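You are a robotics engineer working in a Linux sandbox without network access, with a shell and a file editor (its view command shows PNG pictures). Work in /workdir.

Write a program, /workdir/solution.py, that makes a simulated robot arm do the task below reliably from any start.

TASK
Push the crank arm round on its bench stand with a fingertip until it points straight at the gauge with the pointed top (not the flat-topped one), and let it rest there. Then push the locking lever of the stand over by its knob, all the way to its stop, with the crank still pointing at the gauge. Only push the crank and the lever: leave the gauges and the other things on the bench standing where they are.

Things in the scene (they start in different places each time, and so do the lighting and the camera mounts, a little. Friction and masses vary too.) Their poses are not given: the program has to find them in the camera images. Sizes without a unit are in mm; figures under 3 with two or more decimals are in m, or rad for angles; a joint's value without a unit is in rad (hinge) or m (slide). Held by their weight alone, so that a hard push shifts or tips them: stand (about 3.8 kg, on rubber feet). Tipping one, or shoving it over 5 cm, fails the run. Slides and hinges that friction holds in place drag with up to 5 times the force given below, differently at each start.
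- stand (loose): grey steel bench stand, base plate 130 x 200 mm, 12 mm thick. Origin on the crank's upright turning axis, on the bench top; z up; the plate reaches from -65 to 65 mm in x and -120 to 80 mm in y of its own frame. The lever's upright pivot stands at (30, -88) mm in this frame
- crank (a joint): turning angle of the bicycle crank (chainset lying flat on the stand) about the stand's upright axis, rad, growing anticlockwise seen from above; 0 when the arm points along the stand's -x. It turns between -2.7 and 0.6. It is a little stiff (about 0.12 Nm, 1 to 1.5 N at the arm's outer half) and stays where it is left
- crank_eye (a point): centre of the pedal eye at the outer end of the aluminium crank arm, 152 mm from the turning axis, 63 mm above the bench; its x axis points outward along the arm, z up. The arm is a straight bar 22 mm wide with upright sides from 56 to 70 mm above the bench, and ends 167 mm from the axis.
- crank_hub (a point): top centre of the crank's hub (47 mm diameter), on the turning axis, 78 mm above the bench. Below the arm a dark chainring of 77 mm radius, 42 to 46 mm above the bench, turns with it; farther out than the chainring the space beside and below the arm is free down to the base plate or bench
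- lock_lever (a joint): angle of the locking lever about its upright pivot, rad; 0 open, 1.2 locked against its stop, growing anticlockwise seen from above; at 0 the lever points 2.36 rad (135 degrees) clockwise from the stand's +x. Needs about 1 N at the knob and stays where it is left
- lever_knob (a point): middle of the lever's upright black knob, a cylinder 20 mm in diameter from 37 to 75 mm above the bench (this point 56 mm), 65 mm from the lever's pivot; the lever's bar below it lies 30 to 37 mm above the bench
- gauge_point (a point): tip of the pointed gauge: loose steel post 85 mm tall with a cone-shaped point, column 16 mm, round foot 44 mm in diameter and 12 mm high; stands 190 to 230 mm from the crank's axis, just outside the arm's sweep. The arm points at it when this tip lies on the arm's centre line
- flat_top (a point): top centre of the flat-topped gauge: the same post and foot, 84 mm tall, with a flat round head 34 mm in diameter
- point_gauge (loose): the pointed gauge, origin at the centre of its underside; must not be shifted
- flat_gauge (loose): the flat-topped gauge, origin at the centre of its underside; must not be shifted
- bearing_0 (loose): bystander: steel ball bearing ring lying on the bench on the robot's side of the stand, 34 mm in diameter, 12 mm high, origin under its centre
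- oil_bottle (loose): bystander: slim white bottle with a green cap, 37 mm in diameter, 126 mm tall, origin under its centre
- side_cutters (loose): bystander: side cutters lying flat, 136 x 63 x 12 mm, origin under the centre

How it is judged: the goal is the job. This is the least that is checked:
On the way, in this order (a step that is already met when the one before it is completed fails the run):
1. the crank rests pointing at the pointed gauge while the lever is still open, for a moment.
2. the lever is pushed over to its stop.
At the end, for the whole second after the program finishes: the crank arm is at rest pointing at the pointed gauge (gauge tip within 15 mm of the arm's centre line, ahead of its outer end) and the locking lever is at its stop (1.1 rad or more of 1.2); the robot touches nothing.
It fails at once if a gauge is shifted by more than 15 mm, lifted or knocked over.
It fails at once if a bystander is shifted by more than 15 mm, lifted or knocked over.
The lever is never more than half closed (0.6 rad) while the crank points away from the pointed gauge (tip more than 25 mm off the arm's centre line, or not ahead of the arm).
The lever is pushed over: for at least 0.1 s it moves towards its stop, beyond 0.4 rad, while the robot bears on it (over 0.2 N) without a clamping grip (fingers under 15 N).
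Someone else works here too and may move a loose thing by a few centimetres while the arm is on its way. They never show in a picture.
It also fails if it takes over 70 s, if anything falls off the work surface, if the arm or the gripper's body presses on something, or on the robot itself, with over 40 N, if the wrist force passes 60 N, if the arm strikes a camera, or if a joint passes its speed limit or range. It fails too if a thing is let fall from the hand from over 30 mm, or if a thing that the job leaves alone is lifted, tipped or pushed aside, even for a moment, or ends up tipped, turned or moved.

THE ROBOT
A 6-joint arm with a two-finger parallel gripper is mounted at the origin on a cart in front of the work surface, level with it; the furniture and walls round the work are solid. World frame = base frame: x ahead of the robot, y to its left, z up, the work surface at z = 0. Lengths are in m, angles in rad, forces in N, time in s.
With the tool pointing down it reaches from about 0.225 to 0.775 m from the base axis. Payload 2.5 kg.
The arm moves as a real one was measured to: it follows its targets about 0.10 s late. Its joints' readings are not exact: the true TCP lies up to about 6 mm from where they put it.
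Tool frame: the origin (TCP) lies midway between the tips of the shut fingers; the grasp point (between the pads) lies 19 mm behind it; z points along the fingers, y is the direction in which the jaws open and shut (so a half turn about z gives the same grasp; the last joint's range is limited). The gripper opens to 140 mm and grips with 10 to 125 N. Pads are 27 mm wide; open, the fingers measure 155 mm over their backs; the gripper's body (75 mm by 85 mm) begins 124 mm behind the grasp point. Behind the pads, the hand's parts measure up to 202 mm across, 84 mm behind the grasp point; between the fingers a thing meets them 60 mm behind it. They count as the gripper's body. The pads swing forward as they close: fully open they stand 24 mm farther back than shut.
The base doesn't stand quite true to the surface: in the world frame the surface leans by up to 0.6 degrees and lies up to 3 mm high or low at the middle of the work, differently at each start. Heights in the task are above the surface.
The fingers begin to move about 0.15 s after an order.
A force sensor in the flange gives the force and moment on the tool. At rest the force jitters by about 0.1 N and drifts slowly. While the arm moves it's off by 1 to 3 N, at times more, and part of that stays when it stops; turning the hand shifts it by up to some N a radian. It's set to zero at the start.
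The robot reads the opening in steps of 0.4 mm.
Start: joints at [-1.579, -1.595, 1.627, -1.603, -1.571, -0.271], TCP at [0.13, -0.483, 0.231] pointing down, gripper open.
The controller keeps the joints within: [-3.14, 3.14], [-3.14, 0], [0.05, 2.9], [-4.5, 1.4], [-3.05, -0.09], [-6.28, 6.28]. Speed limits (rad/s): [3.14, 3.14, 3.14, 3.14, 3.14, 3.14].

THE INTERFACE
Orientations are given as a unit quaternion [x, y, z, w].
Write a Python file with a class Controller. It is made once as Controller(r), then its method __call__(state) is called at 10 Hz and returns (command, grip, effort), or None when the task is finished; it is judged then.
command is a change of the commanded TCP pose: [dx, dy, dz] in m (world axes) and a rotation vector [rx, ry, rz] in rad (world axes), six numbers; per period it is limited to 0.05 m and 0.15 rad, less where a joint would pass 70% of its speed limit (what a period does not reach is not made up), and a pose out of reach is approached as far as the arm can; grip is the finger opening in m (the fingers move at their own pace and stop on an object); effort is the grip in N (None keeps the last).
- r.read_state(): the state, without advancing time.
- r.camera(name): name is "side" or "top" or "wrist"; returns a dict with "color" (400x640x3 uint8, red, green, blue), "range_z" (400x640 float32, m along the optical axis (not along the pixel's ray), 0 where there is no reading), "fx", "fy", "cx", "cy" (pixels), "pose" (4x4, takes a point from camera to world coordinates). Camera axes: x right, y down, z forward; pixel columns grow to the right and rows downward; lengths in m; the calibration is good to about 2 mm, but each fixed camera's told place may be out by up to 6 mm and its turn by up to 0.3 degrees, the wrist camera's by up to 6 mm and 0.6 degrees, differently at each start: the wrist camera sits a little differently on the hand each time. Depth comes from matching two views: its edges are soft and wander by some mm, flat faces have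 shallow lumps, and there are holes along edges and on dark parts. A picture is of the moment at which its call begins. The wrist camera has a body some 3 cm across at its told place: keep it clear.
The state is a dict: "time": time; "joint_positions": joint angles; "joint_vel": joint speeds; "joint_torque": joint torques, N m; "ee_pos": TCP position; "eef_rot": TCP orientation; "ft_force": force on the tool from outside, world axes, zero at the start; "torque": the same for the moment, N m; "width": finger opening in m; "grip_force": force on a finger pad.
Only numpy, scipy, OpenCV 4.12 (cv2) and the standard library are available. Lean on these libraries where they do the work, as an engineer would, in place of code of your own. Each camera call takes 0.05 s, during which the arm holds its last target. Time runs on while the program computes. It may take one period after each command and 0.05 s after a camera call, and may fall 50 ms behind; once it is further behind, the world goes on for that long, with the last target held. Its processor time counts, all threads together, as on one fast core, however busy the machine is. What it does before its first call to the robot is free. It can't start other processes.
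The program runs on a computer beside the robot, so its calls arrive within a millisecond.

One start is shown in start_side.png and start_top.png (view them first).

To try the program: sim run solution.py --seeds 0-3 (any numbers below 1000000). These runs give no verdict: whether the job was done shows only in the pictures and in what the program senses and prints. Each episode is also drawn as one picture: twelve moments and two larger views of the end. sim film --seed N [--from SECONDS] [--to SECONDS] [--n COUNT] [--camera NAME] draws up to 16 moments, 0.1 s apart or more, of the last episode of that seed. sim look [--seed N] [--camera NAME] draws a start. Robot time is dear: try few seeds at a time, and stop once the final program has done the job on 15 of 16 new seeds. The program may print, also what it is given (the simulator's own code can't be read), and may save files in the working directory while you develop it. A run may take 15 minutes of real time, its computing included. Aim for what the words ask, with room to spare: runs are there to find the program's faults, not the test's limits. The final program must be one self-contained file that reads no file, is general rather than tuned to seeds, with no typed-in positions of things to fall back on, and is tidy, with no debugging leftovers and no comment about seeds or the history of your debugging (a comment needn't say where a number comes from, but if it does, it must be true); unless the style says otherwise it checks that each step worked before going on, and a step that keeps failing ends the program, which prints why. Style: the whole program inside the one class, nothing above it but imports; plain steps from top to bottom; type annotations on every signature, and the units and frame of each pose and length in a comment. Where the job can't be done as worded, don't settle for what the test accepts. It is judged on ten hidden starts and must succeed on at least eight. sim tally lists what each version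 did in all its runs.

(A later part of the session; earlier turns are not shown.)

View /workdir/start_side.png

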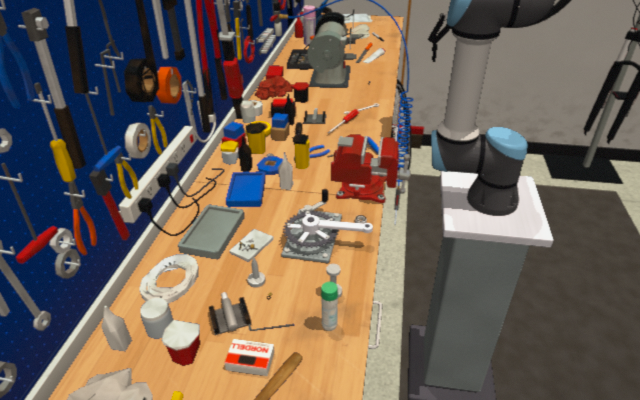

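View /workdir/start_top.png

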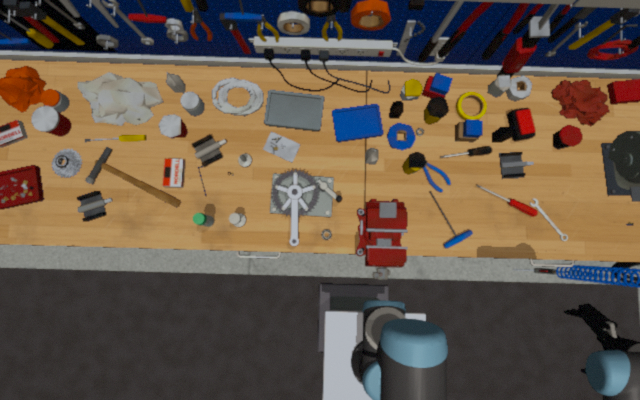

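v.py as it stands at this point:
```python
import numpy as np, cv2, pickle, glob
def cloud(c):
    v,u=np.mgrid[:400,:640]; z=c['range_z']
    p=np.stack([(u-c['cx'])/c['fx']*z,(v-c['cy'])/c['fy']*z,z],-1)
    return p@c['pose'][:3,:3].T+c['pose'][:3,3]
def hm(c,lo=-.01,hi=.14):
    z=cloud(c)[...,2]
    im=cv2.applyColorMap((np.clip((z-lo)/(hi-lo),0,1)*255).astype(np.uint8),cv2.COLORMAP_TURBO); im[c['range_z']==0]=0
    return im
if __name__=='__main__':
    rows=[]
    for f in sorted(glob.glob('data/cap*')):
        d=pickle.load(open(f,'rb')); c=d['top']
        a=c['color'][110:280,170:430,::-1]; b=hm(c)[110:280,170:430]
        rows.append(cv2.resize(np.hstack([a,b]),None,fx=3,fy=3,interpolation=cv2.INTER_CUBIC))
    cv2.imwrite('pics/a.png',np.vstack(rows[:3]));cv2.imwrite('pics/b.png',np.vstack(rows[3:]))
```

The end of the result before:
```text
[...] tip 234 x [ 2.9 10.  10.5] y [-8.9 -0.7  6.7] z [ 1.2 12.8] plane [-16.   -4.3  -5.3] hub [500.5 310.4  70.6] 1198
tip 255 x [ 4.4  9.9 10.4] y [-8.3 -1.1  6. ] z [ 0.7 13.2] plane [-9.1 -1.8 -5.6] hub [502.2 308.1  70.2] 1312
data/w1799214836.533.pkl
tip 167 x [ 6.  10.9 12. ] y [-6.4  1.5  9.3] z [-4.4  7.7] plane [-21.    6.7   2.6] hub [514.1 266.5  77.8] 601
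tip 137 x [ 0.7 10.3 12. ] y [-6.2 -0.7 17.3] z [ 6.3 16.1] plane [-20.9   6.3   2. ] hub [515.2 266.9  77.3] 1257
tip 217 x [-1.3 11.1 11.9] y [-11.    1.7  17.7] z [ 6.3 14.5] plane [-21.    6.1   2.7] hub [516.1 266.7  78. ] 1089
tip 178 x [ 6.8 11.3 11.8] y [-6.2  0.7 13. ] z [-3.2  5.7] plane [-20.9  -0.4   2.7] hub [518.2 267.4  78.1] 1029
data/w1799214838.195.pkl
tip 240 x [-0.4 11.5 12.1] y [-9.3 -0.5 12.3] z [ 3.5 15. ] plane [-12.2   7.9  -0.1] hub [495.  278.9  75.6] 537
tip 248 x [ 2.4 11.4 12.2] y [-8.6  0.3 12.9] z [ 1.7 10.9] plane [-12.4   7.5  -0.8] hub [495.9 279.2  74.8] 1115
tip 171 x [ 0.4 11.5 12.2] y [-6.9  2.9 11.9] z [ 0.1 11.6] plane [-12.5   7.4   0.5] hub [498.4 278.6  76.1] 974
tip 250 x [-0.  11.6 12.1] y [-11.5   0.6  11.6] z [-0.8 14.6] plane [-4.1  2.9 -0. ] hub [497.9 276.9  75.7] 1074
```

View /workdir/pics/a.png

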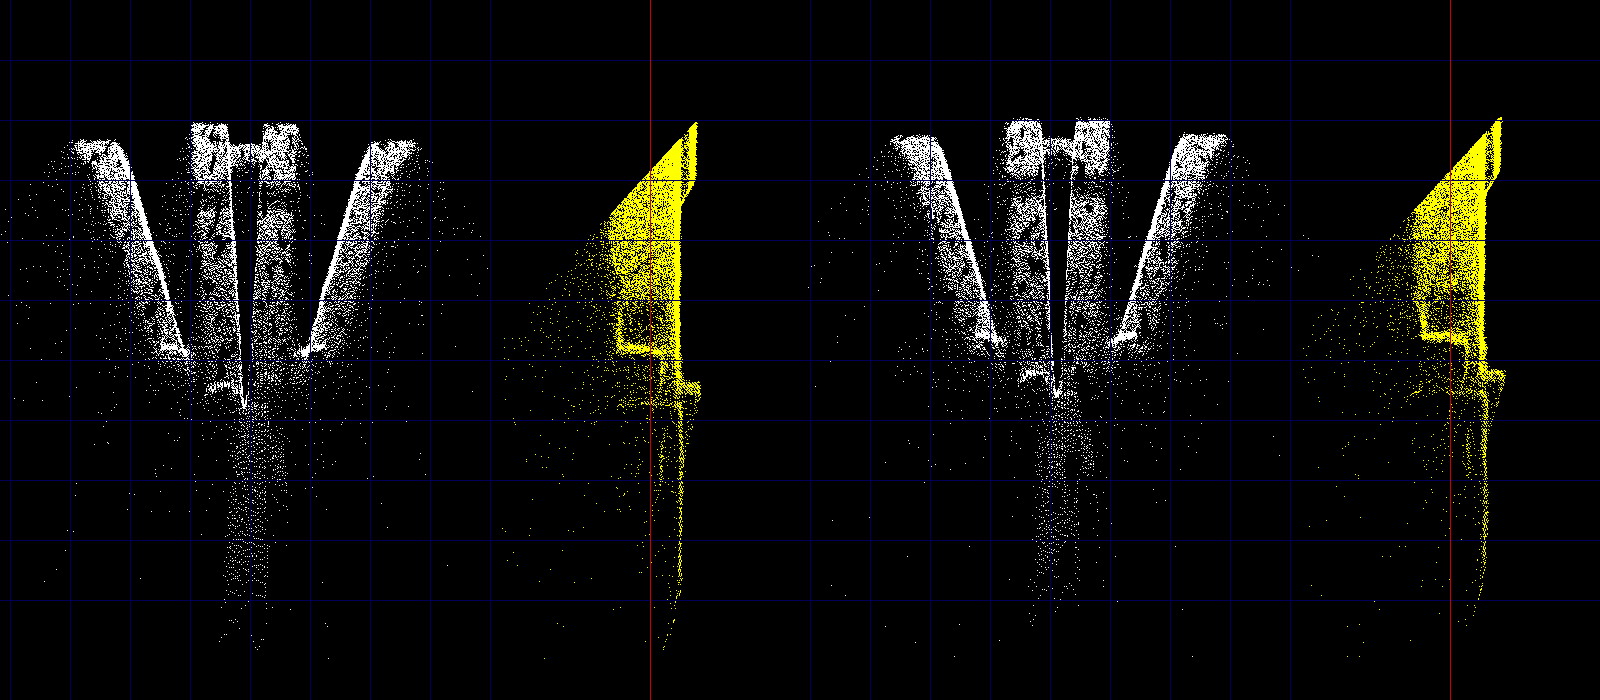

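```bash
cd /workdir; cat > v5.py <<'E'
from v import *
from scipy.optimize import least_squares
ims=[]
for f in sorted(glob.glob('data/w*')):
    L=pickle.load(open(f,'rb'));row=[]
    for d in (L[1],L[4]):
        c=d['wrist'];P=cloud(c)[c['range_z']>0]
        k=(abs(P[:,2])<.012)&(P[:,0]>.36)&(abs(P[:,1]-.3)<.3)&(P[:,0]<.75);B=P[k][::7]
        A=np.c_[B[:,:2]-[.5,.3],np.ones(len(B))]
        pl=least_squares(lambda w:A@w-B[:,2],np.zeros(3),loss='cauchy',f_scale=.001).x
        h=P[:,2]-np.c_[P[:,:2]-[.5,.3],np.ones(len(P))]@pl
        res=.002
        i=((.7-P[:,0])/res).astype(int); j=((.6-P[:,1])/res).astype(int)
        H=np.full((190,260),-1.);k=(i>=0)&(i<190)&(j>=0)&(j<260)&(h<.15)
        np.maximum.at(H,(i[k],j[k]),h[k])
        im=cv2.applyColorMap((np.clip((H-.0)/.09,0,1)*255).astype(np.uint8),cv2.COLORMAP_TURBO);im[H<-.5]=0
        row.append(cv2.resize(im,None,fx=3,fy=3,interpolation=0))
        k=(np.hypot(P[:,0]-.5,P[:,1]-.29)<.17)
        print(np.histogram(h[k]*1000,np.arange(60,85))[0])
    ims.append(np.hstack(row))
cv2.imwrite('pics/a.png',np.vstack(ims))
E
python3 v5.py
```

View /workdir/pics/a.png

```text
[ 28  22  25  20  30  24  36  47  81 185 289 180 107 188 286 221  91  59
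  64  29   3   1   2   0]
[  37   46   55   49   39   42   62  101  178  652 1263  790  205  272
  549  353   82   83  152   79   15    1    0    0]
[ 23  28  21  21  30  33  50  69 130 326 410 185 117 259 303 177  69  72
  64  13   3   4   2   1]
[  30   31   41   56   58   67  107  112  311 1053 1161  374  132  404
  505  183   80   84  143   35    4    1    0    0]
[ 27  29  37  37  38  34  57  72 174 407 526 213 130 251 277 156  58  73
  50  14   1   0   0   0]
[  39   34   43   44   53   55   71  119  250  929 1105  330  116  407
  517  207   72  106  131   42    9    3    4    0]
```

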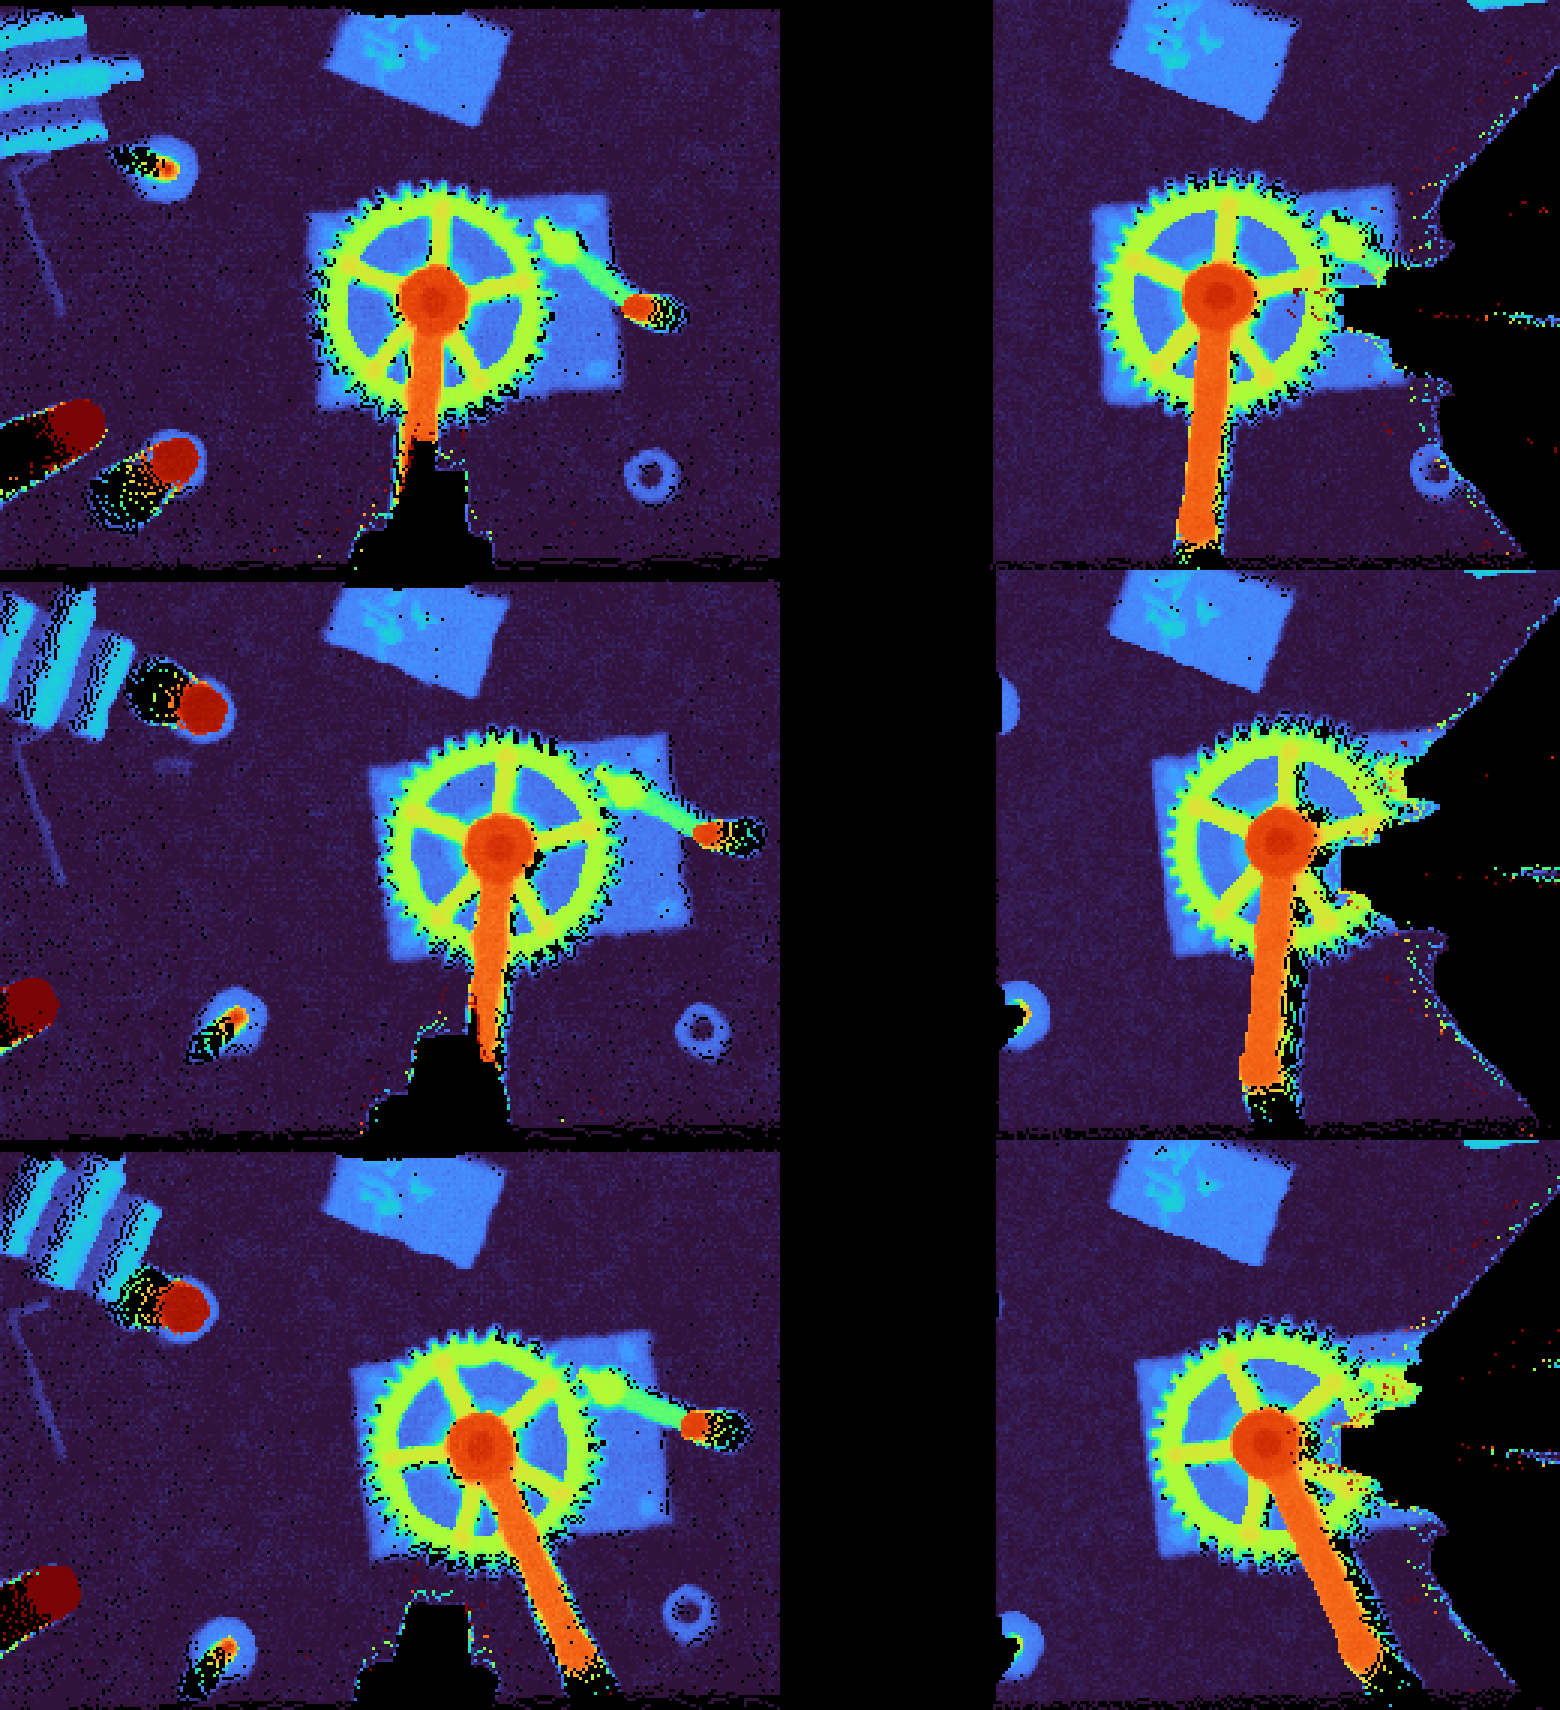

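```bash
cd /workdir; cat > solution.py <<'E'
from typing import Any, Generator, Optional

import cv2
import numpy as np
from scipy.optimize import least_squares
from scipy.spatial.transform import Rotation


class Controller:
    """Pushes the crank round to the pointed gauge, then pushes the locking lever to its stop.

    Lengths are in m, angles in rad, forces in N, times in s. Unless a comment says otherwise:
    - a place is a complex number x + iy in the world frame;
    - a bearing or yaw is an angle about world z, anticlockwise from world x;
    - a height is measured from the bench top;
    - a pose is [x, y, z, yaw] of the TCP in the world frame, with the tool pointing down and
      yaw the bearing of the tool's x axis.
    Every step that moves the arm is a generator that yields one pose per control period.
    """

    Motion = Generator[np.ndarray, None, None]
    CheckedMotion = Generator[np.ndarray, None, bool]

    # The stand.
    PLATE = (-0.065 - 0.120j, 0.065 - 0.120j, 0.065 + 0.080j, -0.065 + 0.080j)  # m, stand frame
    PIVOT = 0.030 - 0.088j      # m, stand frame
    CRANK_MIDDLE = np.pi - 1.05  # rad, stand frame: the arm's bearing in the middle of its range
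    ARM_HALF_WIDTH = 0.011      # m
    LEVER_OPEN = -2.36          # rad, stand frame: the open lever's bearing
    LEVER_STOP = 1.2            # rad from open
    LEVER_LENGTH = 0.065        # m, pivot to knob
    KNOB_RADIUS = 0.010         # m

    # The hand. The shut pads form a blade, which pushes with the back of a finger.
    BLADE_HALF_WIDTH = 0.0135   # m along tool x
    BLADE_HALF_THICKNESS = 0.0075  # m along tool y
    CAMERA_AHEAD = 0.074        # m along tool x, TCP to wrist camera
    GRIP_EFFORT = 10.0          # N

    # The plan.
    LOOK_HEIGHT = 0.24          # m, TCP height for travelling and for overall views
    HOVER_HEIGHT = 0.14         # m, TCP height for the last look before going down
    SLOW_HEIGHT = 0.09          # m, TCP height below which the blade could land on the stand
    PUSH_HEIGHT = 0.051         # m, TCP height for pushing
    PUSH_RADIUS = 0.125         # m from the crank's axis: clear of the chainring and the gauges
    STANDOFF = 0.014            # m between the blade and its part on the way down and up
    AIM_TOLERANCE = 0.005       # m, gauge tip off the arm's centre line, before locking
    FINAL_TOLERANCE = 0.010     # m, the same after locking
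    LEVER_TOLERANCE = 0.06      # rad short of the stop
    MOVED = 0.006               # m, a shift that calls for a fresh look
    TRIES = 4
    TIME_LIMIT = 68.0           # s
    PERIOD = 0.1                # s
    CELL = 0.002                # m, side of a height map's cell

    def __init__(self, r: Any) -> None:
        self.robot = r
        self.state = r.read_state()
        self.target = self._measured_pose(0.0)  # the pose last commanded
        self.places = np.zeros((0, 0), complex)  # place of each cell of the latest height map
        self.heights = np.zeros((0, 0))          # m, height of each cell, NaN where unseen
        self.bench_z = 0.0                       # m, world z of the bench in the map's middle
        self.hub = 0j                            # place of the crank's axis
        self.stand_yaw = 0.0                     # bearing of the stand's x axis
        self.arm = 0.0                           # bearing of the crank arm
        self.gauge = 0j                          # place of the pointed gauge's tip
        self.steps = self._job()

    def __call__(self, state: dict) -> Optional[tuple[np.ndarray, float, float]]:
        self.state = state
        try:
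            if state["time"] > self.TIME_LIMIT:
                raise RuntimeError("out of time")
            pose = next(self.steps, None)
        except RuntimeError as reason:
            print(f"Stopped: {reason}.")
            return None
        if pose is None:
            return None
        change, self.target = pose - self.target, pose
        return np.r_[change[:3], 0.0, 0.0, change[3]], 0.0, self.GRIP_EFFORT

    # ---- The job ----

    def _job(self) -> Motion:
        self._find_stand()
        yield from self._find_gauge()
        for _ in range(self.TRIES):
            yield from self._aim_crank()
            if (yield from self._lock_lever()):
                break
        else:
            raise RuntimeError("the lever could not be pushed to its stop")
        miss = yield from self._check_aim()
        if abs(miss) > self.FINAL_TOLERANCE:
            raise RuntimeError(f"the lever is locked, but the crank is {miss * 1000:.0f} mm off")
        print("Done: the crank points at the pointed gauge and the lever is at its stop.")

    def _find_stand(self) -> None:
        """Locates the stand roughly with the top camera, anywhere within the arm's reach."""
        points = self._cloud(self.robot.camera("top"))
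        self._map(points.reshape(-1, 3), 0j, 0.8)
        self.hub = self._see_hub()
        self.stand_yaw = self._see_stand_yaw()
        self.arm = self._see_arm()

    def _find_gauge(self) -> Motion:
        """Scans the crank's range with the wrist camera until the pointed gauge shows."""
        for turn in (0.0, -1.0, 1.0, -0.5, -1.5, 0.5):  # rad from the middle of the range
            yield from self._look_along(self.stand_yaw + self.CRANK_MIDDLE + turn)
            gauge = self._see_gauge()
            if gauge is not None:
                self.gauge = gauge
                return
        raise RuntimeError("no pointed gauge was found round the stand")

    def _aim_crank(self) -> Motion:
        """Pushes the crank until the camera confirms that it rests pointing at the gauge."""
        for _ in range(self.TRIES):
            if abs(self._turn_to_gauge() * (self.gauge - self.hub)) > self.AIM_TOLERANCE:
                yield from self._push_crank()
            miss = yield from self._check_aim()
            if abs(miss) <= self.AIM_TOLERANCE:
                return
        raise RuntimeError("the crank could not be brought to point at the gauge")

    def _push_crank(self) -> Motion:
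        """Sets the blade down behind the arm and sweeps it round the axis to the gauge."""
        contact = self.ARM_HALF_WIDTH + self.BLADE_HALF_THICKNESS  # m, centre line to TCP
        for _ in range(self.TRIES):
            sense = np.sign(self._turn_to_gauge())
            beside = self.PUSH_RADIUS - 1j * sense * (contact + self.STANDOFF)  # m, arm frame
            entry = self._blade_pose(self.hub, self.arm, beside, self.HOVER_HEIGHT)
            yield from self._move(entry)
            self._look()
            self.hub = self._see_hub()
            self.arm = self._see_arm()
            seen = self._blade_pose(self.hub, self.arm, beside, self.HOVER_HEIGHT)
            if np.linalg.norm(seen[:2] - entry[:2]) < self.MOVED:
                break
        else:
            raise RuntimeError("the crank arm was not in the same place in two pictures running")

        turn = self._turn_to_gauge()
        touching = self.PUSH_RADIUS - 1j * sense * contact  # m, arm frame
        if (yield from self._set_down(self.hub, self.arm, beside, touching)):
            duration = 1.0 + 2.0 * abs(turn)
            yield from self._sweep(self.hub, self.arm, turn, touching, duration)
        yield from self._lift_off(-sense)

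    def _check_aim(self) -> Generator[np.ndarray, None, float]:
        """Returns how far (m, along its circle) the gauge's tip is off the arm's centre line."""
        yield from self._look_along(np.angle(self.gauge - self.hub))
        self.arm = self._see_arm()
        gauge = self._see_gauge()
        if gauge is None:
            yield from self._find_gauge()
        else:
            self.gauge = gauge
        miss = self._turn_to_gauge() * abs(self.gauge - self.hub)
        print(f"The gauge is {miss * 1000:+.1f} mm off the arm's centre line.")
        return miss

    def _lock_lever(self) -> CheckedMotion:
        """Pushes the lever to its stop. False if it is not there or the stand has been moved."""
        aimed_hub = self.hub
        pivot, lever = yield from self._check_lever()
        if abs(self.hub - aimed_hub) > self.MOVED:
            return False

        contact = self.KNOB_RADIUS + self.BLADE_HALF_THICKNESS  # m, knob's centre to TCP
        touching = self.LEVER_LENGTH - 1j * contact  # m, lever frame
        beside = touching - 1j * self.STANDOFF       # m, lever frame
        bearing = self.stand_yaw + self.LEVER_OPEN + lever
        yield from self._move(self._blade_pose(pivot, bearing, beside, self.HOVER_HEIGHT))
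        self._look()
        shift = self._see_knob(pivot) - (pivot + self.LEVER_LENGTH * np.exp(1j * bearing))  # m
        if abs(shift) > self.MOVED:
            return False
        pivot += shift

        if (yield from self._set_down(pivot, bearing, beside, touching)):
            turn = max(self.LEVER_STOP - 0.1 - lever, 0.0)
            if (yield from self._sweep(pivot, bearing, turn, touching, 0.5 + 2.0 * turn)):
                yield from self._feel_for_stop(pivot, bearing + turn, touching)
        yield from self._lift_off(-1.0)

        _, lever = yield from self._check_lever()
        return lever > self.LEVER_STOP - self.LEVER_TOLERANCE

    def _feel_for_stop(self, pivot: complex, bearing: float, touching: complex) -> Motion:
        """Creeps on with the lever until the force rises clearly above its drag."""
        resistance = []  # N against the push
        for turn in np.arange(0.0, 0.22, 0.006):
            yield self._blade_pose(pivot, bearing + turn, touching, self.PUSH_HEIGHT)
            force = complex(*self.state["ft_force"][:2])  # N, world frame
            resistance.append(-(force * np.exp(-1j * (bearing + turn))).imag)
            if len(resistance) > 5 and resistance[-1] - np.median(resistance) > 3.0:
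                return

    def _check_lever(self) -> Generator[np.ndarray, None, tuple[complex, float]]:
        """Returns the place of the lever's pivot and the lever's angle (rad from open)."""
        yield from self._look_along(self.stand_yaw - np.pi / 2, 0.06)
        self.stand_yaw = self._see_stand_yaw()
        pivot = self.hub + self.PIVOT * np.exp(1j * self.stand_yaw)
        bearing = np.angle(self._see_knob(pivot) - pivot)
        lever = self._wrap(bearing - self.stand_yaw - self.LEVER_OPEN)
        print(f"The lever stands at {lever:.2f} rad.")
        return pivot, lever

    def _turn_to_gauge(self) -> float:
        """The turn (rad, anticlockwise) that takes the arm to the gauge within its range."""
        middle = self.stand_yaw + self.CRANK_MIDDLE
        return self._wrap(np.angle(self.gauge - self.hub) - middle) - self._wrap(self.arm - middle)

    # ---- Moving ----

    def _blade_pose(self, axis: complex, bearing: float, at: complex, height: float) -> np.ndarray:
        """The pose beside a part that turns about an axis, with the wrist camera on the axis's side.

        `at` is the TCP (m) in the part's frame: origin on the axis, x along the part's bearing.
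        """
        place = axis + at * np.exp(1j * bearing)
        yaw = self.target[3] + self._wrap(bearing + np.pi - self.target[3])
        return np.array([place.real, place.imag, self.bench_z + height, yaw])

    def _look_along(self, bearing: float, out: float = 0.10) -> Motion:
        """Looks down from `out` (m) off the hub, the picture's long side along the bearing."""
        outward = np.angle(self.hub)  # the yaw that leaves the last joint near its middle
        yaw = outward + self._wrap(2 * (bearing + np.pi / 2 - outward)) / 2
        place = self.hub + out * np.exp(1j * bearing) - self.CAMERA_AHEAD * np.exp(1j * yaw)
        yield from self._move(np.array([place.real, place.imag, self.bench_z + self.LOOK_HEIGHT, yaw]))
        self._look()
        self.hub = self._see_hub()

    def _set_down(self, axis: complex, bearing: float, beside: complex, touching: complex) -> CheckedMotion:
        """Lowers the blade beside a part and closes in on it; arguments as for _blade_pose."""
        for at, height, duration, limit in ((beside, self.SLOW_HEIGHT, 0.6, 8.0),
                                            (beside, self.PUSH_HEIGHT, 1.3, 6.0),
                                            (touching, self.PUSH_HEIGHT, 0.8, 15.0)):
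            pose = self._blade_pose(axis, bearing, at, height)
            path = self.target + np.outer(self._ramp(duration), pose - self.target)
            if not (yield from self._follow(path, limit)):
                return False
        return True

    def _sweep(self, axis: complex, bearing: float, turn: float, at: complex, duration: float) -> CheckedMotion:
        """Carries the blade round the axis by a turn (rad), turning with the part it pushes."""
        path = np.array([self._blade_pose(axis, bearing + turn * share, at, self.PUSH_HEIGHT)
                         for share in self._ramp(duration)])
        path[:, 3] = np.unwrap(path[:, 3])
        return (yield from self._follow(np.vstack([path, path[-1], path[-1]]), 18.0))

    def _lift_off(self, sense: float) -> Motion:
        """Draws the blade back from its part (sense +1: anticlockwise) and raises it clear."""
        back = -1j * sense * self.STANDOFF * np.exp(1j * self.target[3])  # m, world frame
        for change, duration in (([back.real, back.imag, 0.0, 0.0], 0.5),
                                 ([0.0, 0.0, self.HOVER_HEIGHT - self.PUSH_HEIGHT, 0.0], 0.7)):
            yield from self.target + np.outer(self._ramp(duration), change)

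    def _move(self, pose: np.ndarray) -> Motion:
        """Swings round the base to a pose through free space, and waits for the arm to arrive."""
        ends = np.array([[np.hypot(x, y), np.arctan2(y, x), z, yaw] for x, y, z, yaw in (self.target, pose)])
        out, swing, up, turn = change = ends[1] - ends[0]  # m, rad, m, rad
        length = np.linalg.norm([out, swing * ends[:, 0].max(), up])  # m
        duration = max(length / 0.25, abs(turn) / 0.9, abs(turn - swing) / 0.9, 0.5)
        radius, azimuth, z, yaw = (ends[0] + np.outer(self._ramp(duration), change)).T
        path = np.column_stack([radius * np.cos(azimuth), radius * np.sin(azimuth), z, yaw])
        if not (yield from self._follow(np.vstack([path, pose, pose, pose]), 25.0)):
            raise RuntimeError("the hand met something on its way")
        self.target = self._measured_pose(pose[3])
        if np.linalg.norm(self.target[:3] - pose[:3]) > 0.01:
            raise RuntimeError(f"the arm could not reach {np.round(pose, 3)}")

    def _follow(self, path: np.ndarray, limit: float) -> CheckedMotion:
        """Follows a row of poses. Steps back and returns False if the force changes by `limit` (N)."""
        rest = self.state["ft_force"].copy()
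        for index, pose in enumerate(path):
            yield pose
            if np.linalg.norm(self.state["ft_force"] - rest) > limit:
                print(f"The hand met over {limit:.0f} N and stepped back.")
                yield from path[max(index - 3, 0):index][::-1]
                return False
        return True

    def _ramp(self, duration: float) -> np.ndarray:
        """The share of a move done after each period, starting and ending smoothly."""
        time = np.linspace(0.0, 1.0, round(duration / self.PERIOD) + 1)[1:]
        return time * time * (3 - 2 * time)

    def _measured_pose(self, near_yaw: float) -> np.ndarray:
        """The pose that the joints report, its yaw within half a turn of `near_yaw`."""
        x_axis = Rotation.from_quat(self.state["eef_rot"]).apply([1.0, 0.0, 0.0])
        yaw = near_yaw + self._wrap(np.arctan2(x_axis[1], x_axis[0]) - near_yaw)
        return np.r_[self.state["ee_pos"], yaw]

    @staticmethod
    def _wrap(angle: float) -> float:
        return (angle + np.pi) % (2 * np.pi) - np.pi

    # ---- Seeing ----

    @staticmethod
    def _cloud(picture: dict) -> np.ndarray:
        """Each pixel's point (m, world frame), NaN where there is no reading."""
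        depth = np.where(picture["range_z"] > 0, picture["range_z"], np.nan)
        row, column = np.indices(depth.shape)
        local = np.dstack([(column - picture["cx"]) / picture["fx"] * depth,
                           (row - picture["cy"]) / picture["fy"] * depth, depth])  # m, camera frame
        return local @ picture["pose"][:3, :3].T + picture["pose"][:3, 3]

    def _look(self) -> None:
        """Maps the stand's surroundings with the wrist camera, corrected by where it sees the blade."""
        points = self._cloud(self.robot.camera("wrist"))
        tool = Rotation.from_quat(self.state["eef_rot"]).as_matrix()
        x, y, z = np.moveaxis((points - self.state["ee_pos"]) @ tool, -1, 0)  # m, tool frame
        blade = (abs(x - self.BLADE_HALF_WIDTH) < 0.012) & (abs(y) < 0.03) & (abs(z + 0.035) < 0.025)
        if blade.sum() < 100:
            raise RuntimeError("the wrist camera does not see the shut fingers")
        face = np.median(x[blade])  # m, tool x of the blade's side towards the camera
        middle = np.percentile(y[blade & (abs(x - face) < 0.0015)], [5, 95]).mean()  # m, tool y
        points -= tool @ [face - self.BLADE_HALF_WIDTH, middle, 0.0]
        hand = cv2.dilate((z < 0.005).astype(np.uint8), np.ones((9, 9), np.uint8))
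        self._map(points[hand == 0], self.hub, 0.32)

    def _map(self, points: np.ndarray, middle: complex, reach: float) -> None:
        """Makes the height map from points (m, world frame), out to `reach` (m) round a place."""
        points = points - [middle.real, middle.imag, 0.0]  # m, world axes, from the map's middle
        points = points[(abs(points[:, :2]) < reach).all(axis=1)]
        bench = points[abs(points[:, 2]) < 0.02][::20]
        if len(bench) < 100:
            raise RuntimeError("the camera does not see the bench")

        def above(plane: np.ndarray, cloud: np.ndarray) -> np.ndarray:
            return cloud[:, 2] - cloud[:, :2] @ plane[:2] - plane[2]

        plane = least_squares(above, [0.0, 0.0, np.median(bench[:, 2])], args=(bench,),
                              loss="cauchy", f_scale=0.0015).x  # slopes along x and y, z (m)
        ticks = np.arange(-reach, reach + self.CELL / 2, self.CELL)  # m
        cells = np.round((points[:, :2] + reach) / self.CELL).astype(int)
        heights = np.full((len(ticks), len(ticks)), -1.0, np.float32)
        np.maximum.at(heights, tuple(cells.T), above(plane, points).astype(np.float32))
        heights = np.where(heights > -1.0, heights, cv2.morphologyEx(heights, cv2.MORPH_CLOSE, np.ones((3, 3))))
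        self.heights = np.where(heights > -1.0, heights, np.nan)
        self.places = middle + ticks[:, None] + 1j * ticks[None, :]
        self.bench_z = plane[2]

    def _level(self, low: float, high: float) -> np.ndarray:
        """The cells whose height (m) lies between two bounds."""
        return (self.heights > low) & (self.heights < high)

    def _share(self, cells: np.ndarray, inner: float, outer: float) -> np.ndarray:
        """For each cell, the share of a ring round it (radii in m) that the given cells fill."""
        size = round(outer / self.CELL)
        radius = np.hypot(*np.mgrid[-size:size + 1, -size:size + 1]) * self.CELL
        ring = ((radius >= inner) & (radius <= outer)).astype(np.float32)
        return cv2.filter2D(cells.astype(np.float32), -1, ring / ring.sum(), borderType=cv2.BORDER_CONSTANT)

    def _centre(self, score: np.ndarray, top: np.ndarray, radius: float) -> complex:
        """The centre of the `top` cells within a radius (m) of the best score."""
        place = self.places.flat[score.argmax()]
        for _ in range(3):
            near = top & (abs(self.places - place) < radius)
            if near.any():
                place = self.places[near].mean()
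        return place

    def _see_hub(self) -> complex:
        """The crank's axis: a raised disc inside the chainring, with lower ground between."""
        score = (self._share(self._level(0.055, 0.09), 0.0, 0.022)
                 * self._share(self._level(0.028, 0.056), 0.060, 0.074)
                 * self._share(self._level(-0.01, 0.056), 0.032, 0.050))
        if score.max() < 0.2:
            raise RuntimeError("the stand was not found")
        return self._centre(score, self._level(0.072, 0.085), 0.027)

    def _see_stand_yaw(self) -> float:
        """The yaw at which the base plate's outline best follows a step in the map."""
        corners = np.array(self.PLATE)
        sides = np.roll(corners, -1) - corners
        outline = corners + np.linspace(0.0, 1.0, 60)[:, None] * sides  # m, stand frame
        yaws = np.radians(np.arange(-180.0, 180.0, 0.25))
        raised = np.clip(self.heights, 0.0, 0.012)
        score = np.zeros(len(yaws))
        for gap in (0.002, 0.005):  # m to either side of the outline
            inward = 1j * gap * sides / abs(sides)
            samples = np.stack([outline + inward, outline - inward]).reshape(2, 1, -1)
            cells = (self.hub + samples * np.exp(1j * yaws)[:, None] - self.places[0, 0]) / self.CELL
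            inside, outside = (cv2.remap(raised, side.imag.astype(np.float32), side.real.astype(np.float32),
                                         cv2.INTER_LINEAR) for side in cells)
            score += np.nansum(inside - outside, axis=1)
        return yaws[score.argmax()]

    def _see_arm(self) -> float:
        """The bearing of the crank arm, from the part of its top that lies outside the hub."""
        spokes = self.places - self.hub  # m, world axes, from the crank's axis
        spokes = spokes[self._level(0.062, 0.077) & (abs(spokes) > 0.04) & (abs(spokes) < 0.16)]
        counts, edges = np.histogram(np.angle(spokes), 72, (-np.pi, np.pi))
        bearing = edges[counts.argmax():][:2].mean()
        for _ in range(3):
            local = spokes * np.exp(-1j * bearing)  # m, arm frame
            local = local[(local.real > 0) & (abs(local.imag) < 0.018)]
            if len(local) < 100:
                raise RuntimeError("the crank arm was not found")
            bearing += np.angle((local * abs(local)).sum())
        return bearing

    def _see_gauge(self) -> Optional[complex]:
        """The pointed gauge's tip: a slim peak on a foot, which a flat head would hide."""
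        top = self._level(0.062, 0.092)
        score = (self._share(top, 0.0, 0.004) * self._share(self._level(0.007, 0.022), 0.012, 0.019)
                 * (abs(abs(self.places - self.hub) - 0.23) < 0.056))
        return self._centre(score, top, 0.009) if score.max() > 0.4 else None

    def _see_knob(self, pivot: complex) -> complex:
        """The middle of the knob's top: a small disc that stands alone, a lever's length from the pivot."""
        top = self._level(0.069, 0.082)
        score = ((self._share(top, 0.0, 0.008) - 2 * self._share(top, 0.016, 0.024))
                 * (abs(self.places - pivot) < self.LEVER_LENGTH + 0.05))
        if score.max() < 0.5:
            raise RuntimeError("the lever's knob was not found")
        return self._centre(score, top, 0.014)
E
cat > off.py <<'E'
import pickle,glob,numpy as np,time
from solution import Controller
np.set_printoptions(precision=1,suppress=True)
class R:
    def read_state(s): return s.d['st']
    def camera(s,n): return s.d[n]
f=lambda p:'None' if p is None else f'({p.real*1000:.1f},{p.imag*1000:.1f})'
r=R()
for fn in sorted(glob.glob('data/cap*')):
    r.d=pickle.load(open(fn,'rb'));c=Controller(r);t=time.time();c._find_stand();print(f(c.hub),np.degrees([c.stand_yaw,c.arm]),c.bench_z,time.time()-t)
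for fn in sorted(glob.glob('data/w*')):
    L=pickle.load(open(fn,'rb'));r.d=L[0];c=Controller(r);c._find_stand();print('top',f(c.hub),np.degrees([c.stand_yaw,c.arm]))
    for d in L[1:]:
        r.d=d;c.state=d['st'];t=time.time()
        try:
            c._look();c.hub=c._see_hub();y=c._see_stand_yaw();print('  ',f(c.hub),round(np.degrees(y),2),f(c._see_gauge()),end=' ')
            print(round(np.degrees(c._see_arm()),2),end=' ')
            p=c.hub+c.PIVOT*np.exp(1j*y);k=c._see_knob(p);print(f(k),round(abs(k-p)*1000,1),round(np.angle(k-p)-y+2.36,3),round(time.time()-t,2))
        except RuntimeError as e: print(e)
E
python3 off.py
```

```text
(509.0,312.0) [   9.  -173.6] 0.0036457185168312653 0.17795443534851074
(502.9,271.4) [ -3.  161.8] -0.0004901435302729754 0.16358089447021484
(498.6,294.8) [  6.5 167.4] -0.005844704520203501 0.13999390602111816
(538.9,297.2) [ -1.8 165.1] 0.005044833038836925 0.15098786354064941
(512.2,269.2) [  1.5 176.9] 0.005801141642177617 0.17561936378479004
(509.8,264.0) [  2.5 175.7] -0.009545216170167754 0.18174505233764648
top (501.3,303.2) [  2.2 171.5]
   (502.4,309.3) 3.75 (590.5,487.9) 173.34 (498.3,173.2) 64.1 0.054 0.08
   (502.7,310.3) 4.25 (591.3,490.3) 172.42 (498.9,173.5) 65.1 0.051 0.08
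   (503.5,309.5) 3.5 (591.4,488.3) the crank arm was not found
   (502.3,311.8) 3.75 None 174.91 the lever's knob was not found
top (512.7,263.1) [  6.8 174.1]
   (515.8,269.9) 6.5 (403.2,445.3) 175.52 (525.5,130.7) 62.8 0.176 0.08
   (516.4,269.4) 6.5 (403.2,444.4) 175.44 (525.7,129.7) 63.4 0.175 0.08
   (517.9,268.9) 6.0 (458.2,31.3) -86.87 (526.9,127.6) 64.4 0.2 0.09
   (515.1,269.0) 6.75 None 175.17 the lever's knob was not found
top (503.0,277.3) [   5.8 -157.3]
   (496.4,278.9) 6.5 (362.7,448.0) -155.39 (511.5,136.6) 63.2 0.276 0.1
   (497.3,278.2) 6.75 (363.5,451.2) -154.9 (512.2,135.9) 63.6 0.264 0.1
   (498.9,277.5) 6.25 None -153.32 (513.7,134.1) 64.1 0.287 0.09
   (497.2,277.9) 6.75 None -154.97 the lever's knob was not found
```

```bash
cd /workdir; python3 - <<'E'
s=open('solution.py').read()
s=s.replace('''        """The pointed gauge's tip: a slim peak on a foot, which a flat head would hide."""
        top = self._level(0.062, 0.092)
        score = (self._share(top, 0.0, 0.004) * self._share(self._level(0.007, 0.022), 0.012, 0.019)
                 * (abs(abs(self.places - self.hub) - 0.23) < 0.056))
        return self._centre(score, top, 0.009) if score.max() > 0.4 else None
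''','''        """The pointed gauge's tip: a slim peak on a round foot, which a flat head would hide."""
        top = self._level(0.062, 0.092)
        score = (self._share(top, 0.0, 0.004)
                 * self._share(self._level(0.007, 0.022), 0.012, 0.019)
                 * self._share(self._level(-0.01, 0.007), 0.026, 0.032)
                 * (abs(abs(self.places - self.hub) - 0.23) < 0.056))
        return self._centre(score, top, 0.009) if score.max() > 0.25 else None
''')
s=s.replace("np.histogram(np.angle(spokes), 72","np.histogram(np.angle(spokes[abs(spokes) < 0.10]), 72")
open('solution.py','w').write(s)
E
cat > devtail.py <<'E'

import pickle, time as _t
Base=Controller
class Controller(Base):
    def __init__(s,r):
        s.log=[];s.pics=[];s.name=f'data/r{_t.time():.3f}.pkl';s.phase='';super().__init__(r)
    def __call__(s,st):
        s.log.append((st,s.target.copy(),s.phase))
        o=super().__call__(st)
        if o is None:
            s.pics.append(('top',s.robot.camera('top'),st));s.pics.append(('side',s.robot.camera('side'),st))
            pickle.dump((s.log,s.pics),open(s.name,'wb'));print(s.name)
        return o
    def _cloud(s,p):
        s.pics.append(('look',p,s.state));return Base._cloud(p)
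    def _centre(s,score,top,radius):
        p=super()._centre(score,top,radius)
        print(f"  t={s.state['time']:.1f} {dict([(.027,'hub'),(.009,'gauge'),(.014,'knob')])[radius]} {p.real*1000:.1f},{p.imag*1000:.1f} score {score.max():.2f}");return p
    def _feel_for_stop(s,*a):
        s.phase='feel';yield from super()._feel_for_stop(*a);s.phase='after'
    def _sweep(s,*a):
        s.phase='sweep';o=yield from super()._sweep(*a);s.phase='';return o
    def _set_down(s,*a):
        s.phase='down';o=yield from super()._set_down(*a);s.phase='';return o
E
cat solution.py devtail.py > dev.py; sed 's/from solution/from dev/' off.py | python3 - | grep -E "gauge|found"; sim run dev.py --seeds 6,0
```

```text
  t=5.5 gauge 590.5,487.9 score 0.73
  t=7.1 gauge 591.3,490.3 score 0.71
  t=8.8 gauge 591.4,488.3 score 0.73
   (503.5,309.5) 3.5 (591.4,488.3) the crank arm was not found
   (502.3,311.8) 3.75 None 174.91 the lever's knob was not found
  t=5.5 gauge 403.2,445.3 score 0.74
  t=7.1 gauge 403.2,444.4 score 0.71
  t=8.8 gauge 608.4,461.4 score 0.28
   (515.1,269.0) 6.75 None 175.17 the lever's knob was not found
  t=5.5 gauge 362.7,448.0 score 0.74
  t=7.1 gauge 363.5,451.2 score 0.70
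  t=8.8 gauge 591.3,470.2 score 0.28
   (497.2,277.9) 6.75 None -154.97 the lever's knob was not found
seed 6: ran (30.56 s, 0.16 s of it while the program computed)
  peaks (forces smoothed over 0.04 s; joint_speed as a share of its limit): {'wrist_N': 6.43, 'joint_speed': 0.43}
  printed:
      t=0.0 hub 512.7,263.1 score 0.71
      t=4.4 hub 515.4,270.2 score 0.84
      t=4.4 gauge 402.7,445.5 score 0.80
      t=5.6 hub 515.0,270.1 score 0.63
      t=14.6 hub 515.5,270.6 score 0.83
      t=14.6 gauge 402.9,445.3 score 0.81
    The gauge is -2.7 mm off the arm's centre line.
      t=15.5 hub 513.9,269.2 score 0.85
      t=15.5 knob 523.8,129.7 score 1.00
    The lever stands at 0.18 rad.
      t=17.0 knob 523.4,128.3 score 1.00
      t=28.3 hub 514.0,269.5 score 0.86
      t=28.3 knob 586.5,131.3 score 0.98
    The lever stands at 1.23 rad.
      t=29.1 hub 515.2,270.6 score 0.85
      t=29.1 gauge 402.3,445.5 score 0.85
    The gauge is -2.1 mm off the arm's centre line.
    Done: the crank points at the pointed gauge and the lever is at its stop.
    data/r1799215266.873.pkl
seed 0: ran (30.98 s, 0.18 s of it while the program computed)
  peaks (forces smoothed over 0.04 s; joint_speed as a share of its limit): {'wrist_N': 6.9, 'joint_speed': 0.42}
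  printed:
      t=0.0 hub 538.9,297.2 score 0.66
      t=4.9 hub 534.6,301.9 score 0.84
      t=4.9 gauge 445.7,494.8 score 0.80
      t=6.1 hub 534.5,301.1 score 0.63
      t=15.1 hub 535.3,302.7 score 0.85
      t=15.1 gauge 447.2,494.1 score 0.80
    The gauge is -4.5 mm off the arm's centre line.
      t=16.0 hub 533.3,302.2 score 0.85
      t=16.0 knob 528.3,158.5 score 1.00
    The lever stands at 0.28 rad.
      t=17.7 knob 527.1,156.8 score 1.00
      t=28.7 hub 533.3,301.8 score 0.85
      t=28.7 knob 585.0,154.2 score 1.00
    The lever stands at 1.20 rad.
      t=29.5 hub 535.0,303.2 score 0.84
      t=29.5 gauge 446.8,494.9 score 0.78
    The gauge is -3.9 mm off the arm's centre line.
    Done: the crank points at the pointed gauge and the lever is at its stop.
    data/r1799215266.828.pkl
seed 0 drawn, picture: /workdir/pics/film_11_0.png
seed 6 drawn, picture: /workdir/pics/film_11_6.png
2 run
```

View /workdir/pics/film_11_0.png

```bash
cd /workdir; cat > fl.py <<'E'
import pickle,sys,numpy as np
for fn in sys.argv[1:]:
    log,pics=pickle.load(open(fn,'rb'));print(fn);last=None;line=''
    for st,tg,ph in log:
        if ph!=last: 
            if line: print(last,line)
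            line='';last=ph;n=0
            if ph=='down': f0=st['ft_force']
        if ph and n<(8 if ph=='after' else 99):
            f=complex(*(st['ft_force']-f0)[:2])*np.exp(-1j*tg[3]);n+=1
            line+=f' {f.imag:.1f}'
    print('maxgrip',max(s['grip_force'] for s,_,_ in log))
E
python3 fl.py data/r*
```

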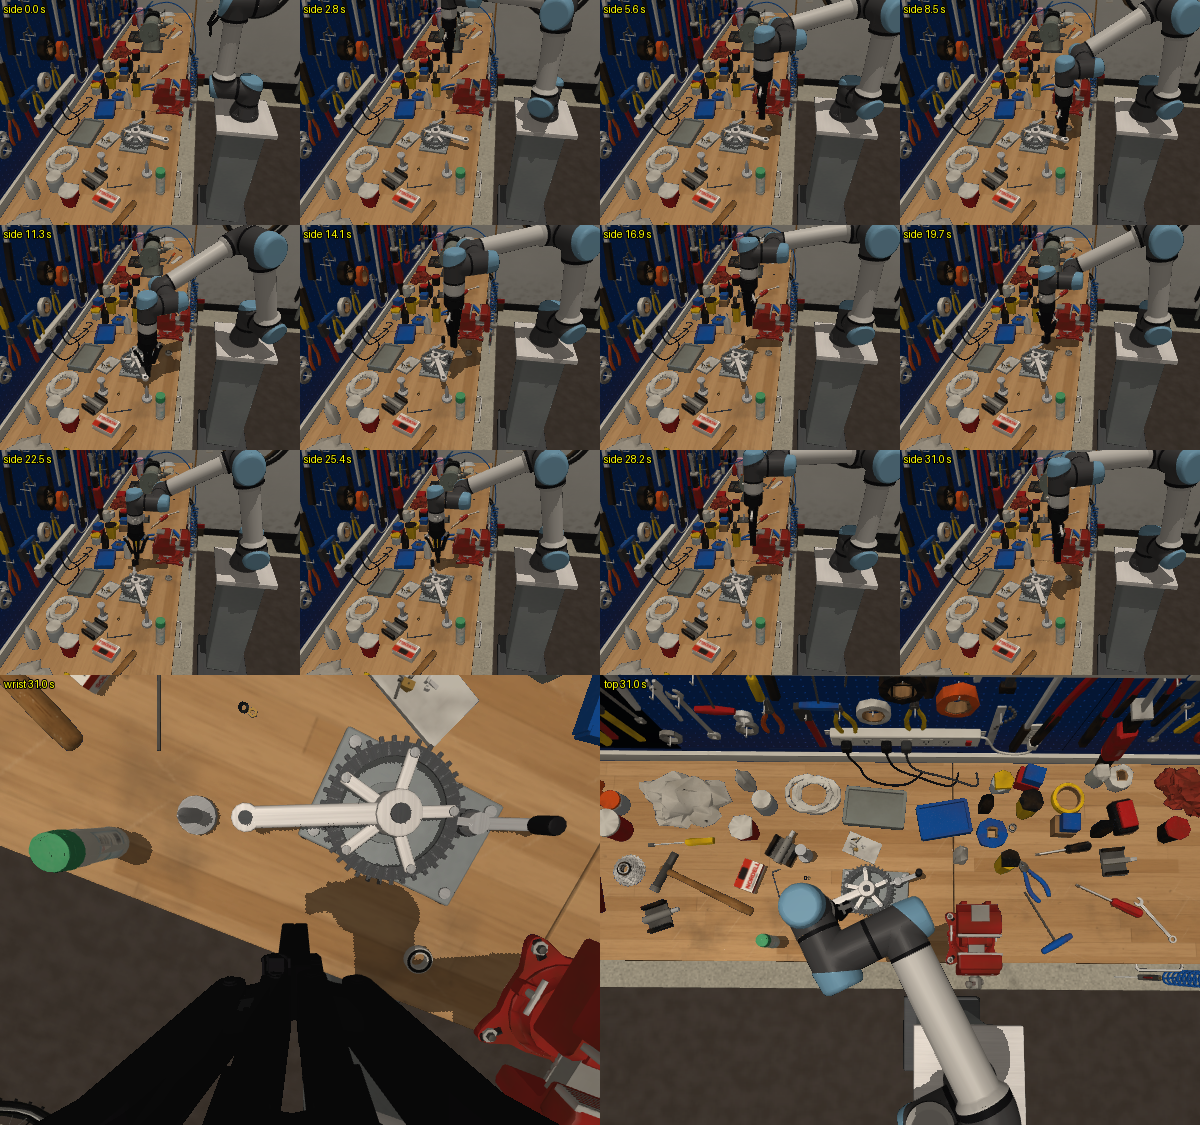

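```text
data/r1799215266.828.pkl
down  0.0 -0.0 0.1 -0.6 0.3 -0.1 0.2 0.4 -0.3 0.4 0.8 -0.0 0.3 0.7 0.3 0.7 0.4 0.8 0.0 0.2 -0.0 -0.9 -0.7 0.2 -0.7 0.0 -4.3
sweep  -4.7 -5.2 -4.7 -4.5 -4.0 -3.9 -3.6 -3.3 -2.8 -2.0 -1.9 -0.3 -0.3 -0.6 0.1 0.6 0.8 1.1 1.4 1.5 2.1 2.4 2.4 3.1 2.8 3.7 3.4 3.4 4.0 3.7
down  0.0 0.5 -0.3 -0.1 -1.0 -0.6 -0.5 -0.3 0.2 -0.2 -0.7 -0.4 -0.1 0.3 0.2 -0.1 -0.1 -0.6 -0.0 -0.3 0.2 -0.0 0.3 0.1 0.1 -0.2 -0.2
sweep  -0.2 -0.3 2.5 2.0 1.8 1.3 1.7 1.8 1.5 1.1 1.1 0.2 -0.4 -0.4 -0.1 -1.1 -1.1 -1.1 -1.6 -1.1 -1.6 -1.8 -1.9
feel  -1.8 -1.5 -1.5 -1.3 -1.4 -1.7 -1.9 -2.2 -1.1 -2.1 -1.8 -1.8 -2.0 -1.9 -2.3 -1.7 -1.6 -0.4 2.3
maxgrip 3.137746676802635
data/r1799215266.873.pkl
down  0.0 -0.6 -0.3 -0.2 -0.5 -0.3 -0.3 -0.0 -0.0 -0.6 -0.2 -0.2 -0.9 -0.2 -0.2 -0.7 -0.1 -0.5 -0.6 -0.7 -0.1 -0.6 -0.9 -1.0 -0.9 -0.9 -5.3
sweep  -4.9 -5.1 -5.1 -5.1 -5.2 -5.1 -4.1 -4.2 -4.9 -3.6 -3.1 -3.5 -3.3 -2.6 -2.3 -2.1 -2.1 -1.7 -2.0 -1.7 -1.8 -0.5 -1.0 -0.6 -0.4 -0.8 -0.1 -0.2 0.1 0.2
down  0.0 0.1 0.5 -0.4 -0.9 -0.1 -0.4 -0.8 -0.3 -0.3 -0.8 -0.4 0.0 -0.2 -0.6 -0.5 -0.6 -0.3 -0.0 -0.1 0.0 0.1 -0.1 -0.3 -0.3 -0.1 -0.3
sweep  -0.2 0.3 2.6 2.1 2.9 2.7 2.2 2.1 2.3 2.4 2.7 2.2 2.5 2.1 1.8 1.4 0.9 1.7 1.6 1.6 0.9 0.9 1.1 1.3 1.0
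feel  1.2 1.2 1.3 1.2 1.0 0.9 1.1 1.2 1.2 1.2 1.5 0.7 1.1 1.0 1.2 1.2 1.2 0.8 2.3 4.5
maxgrip 3.0382581800222397
```

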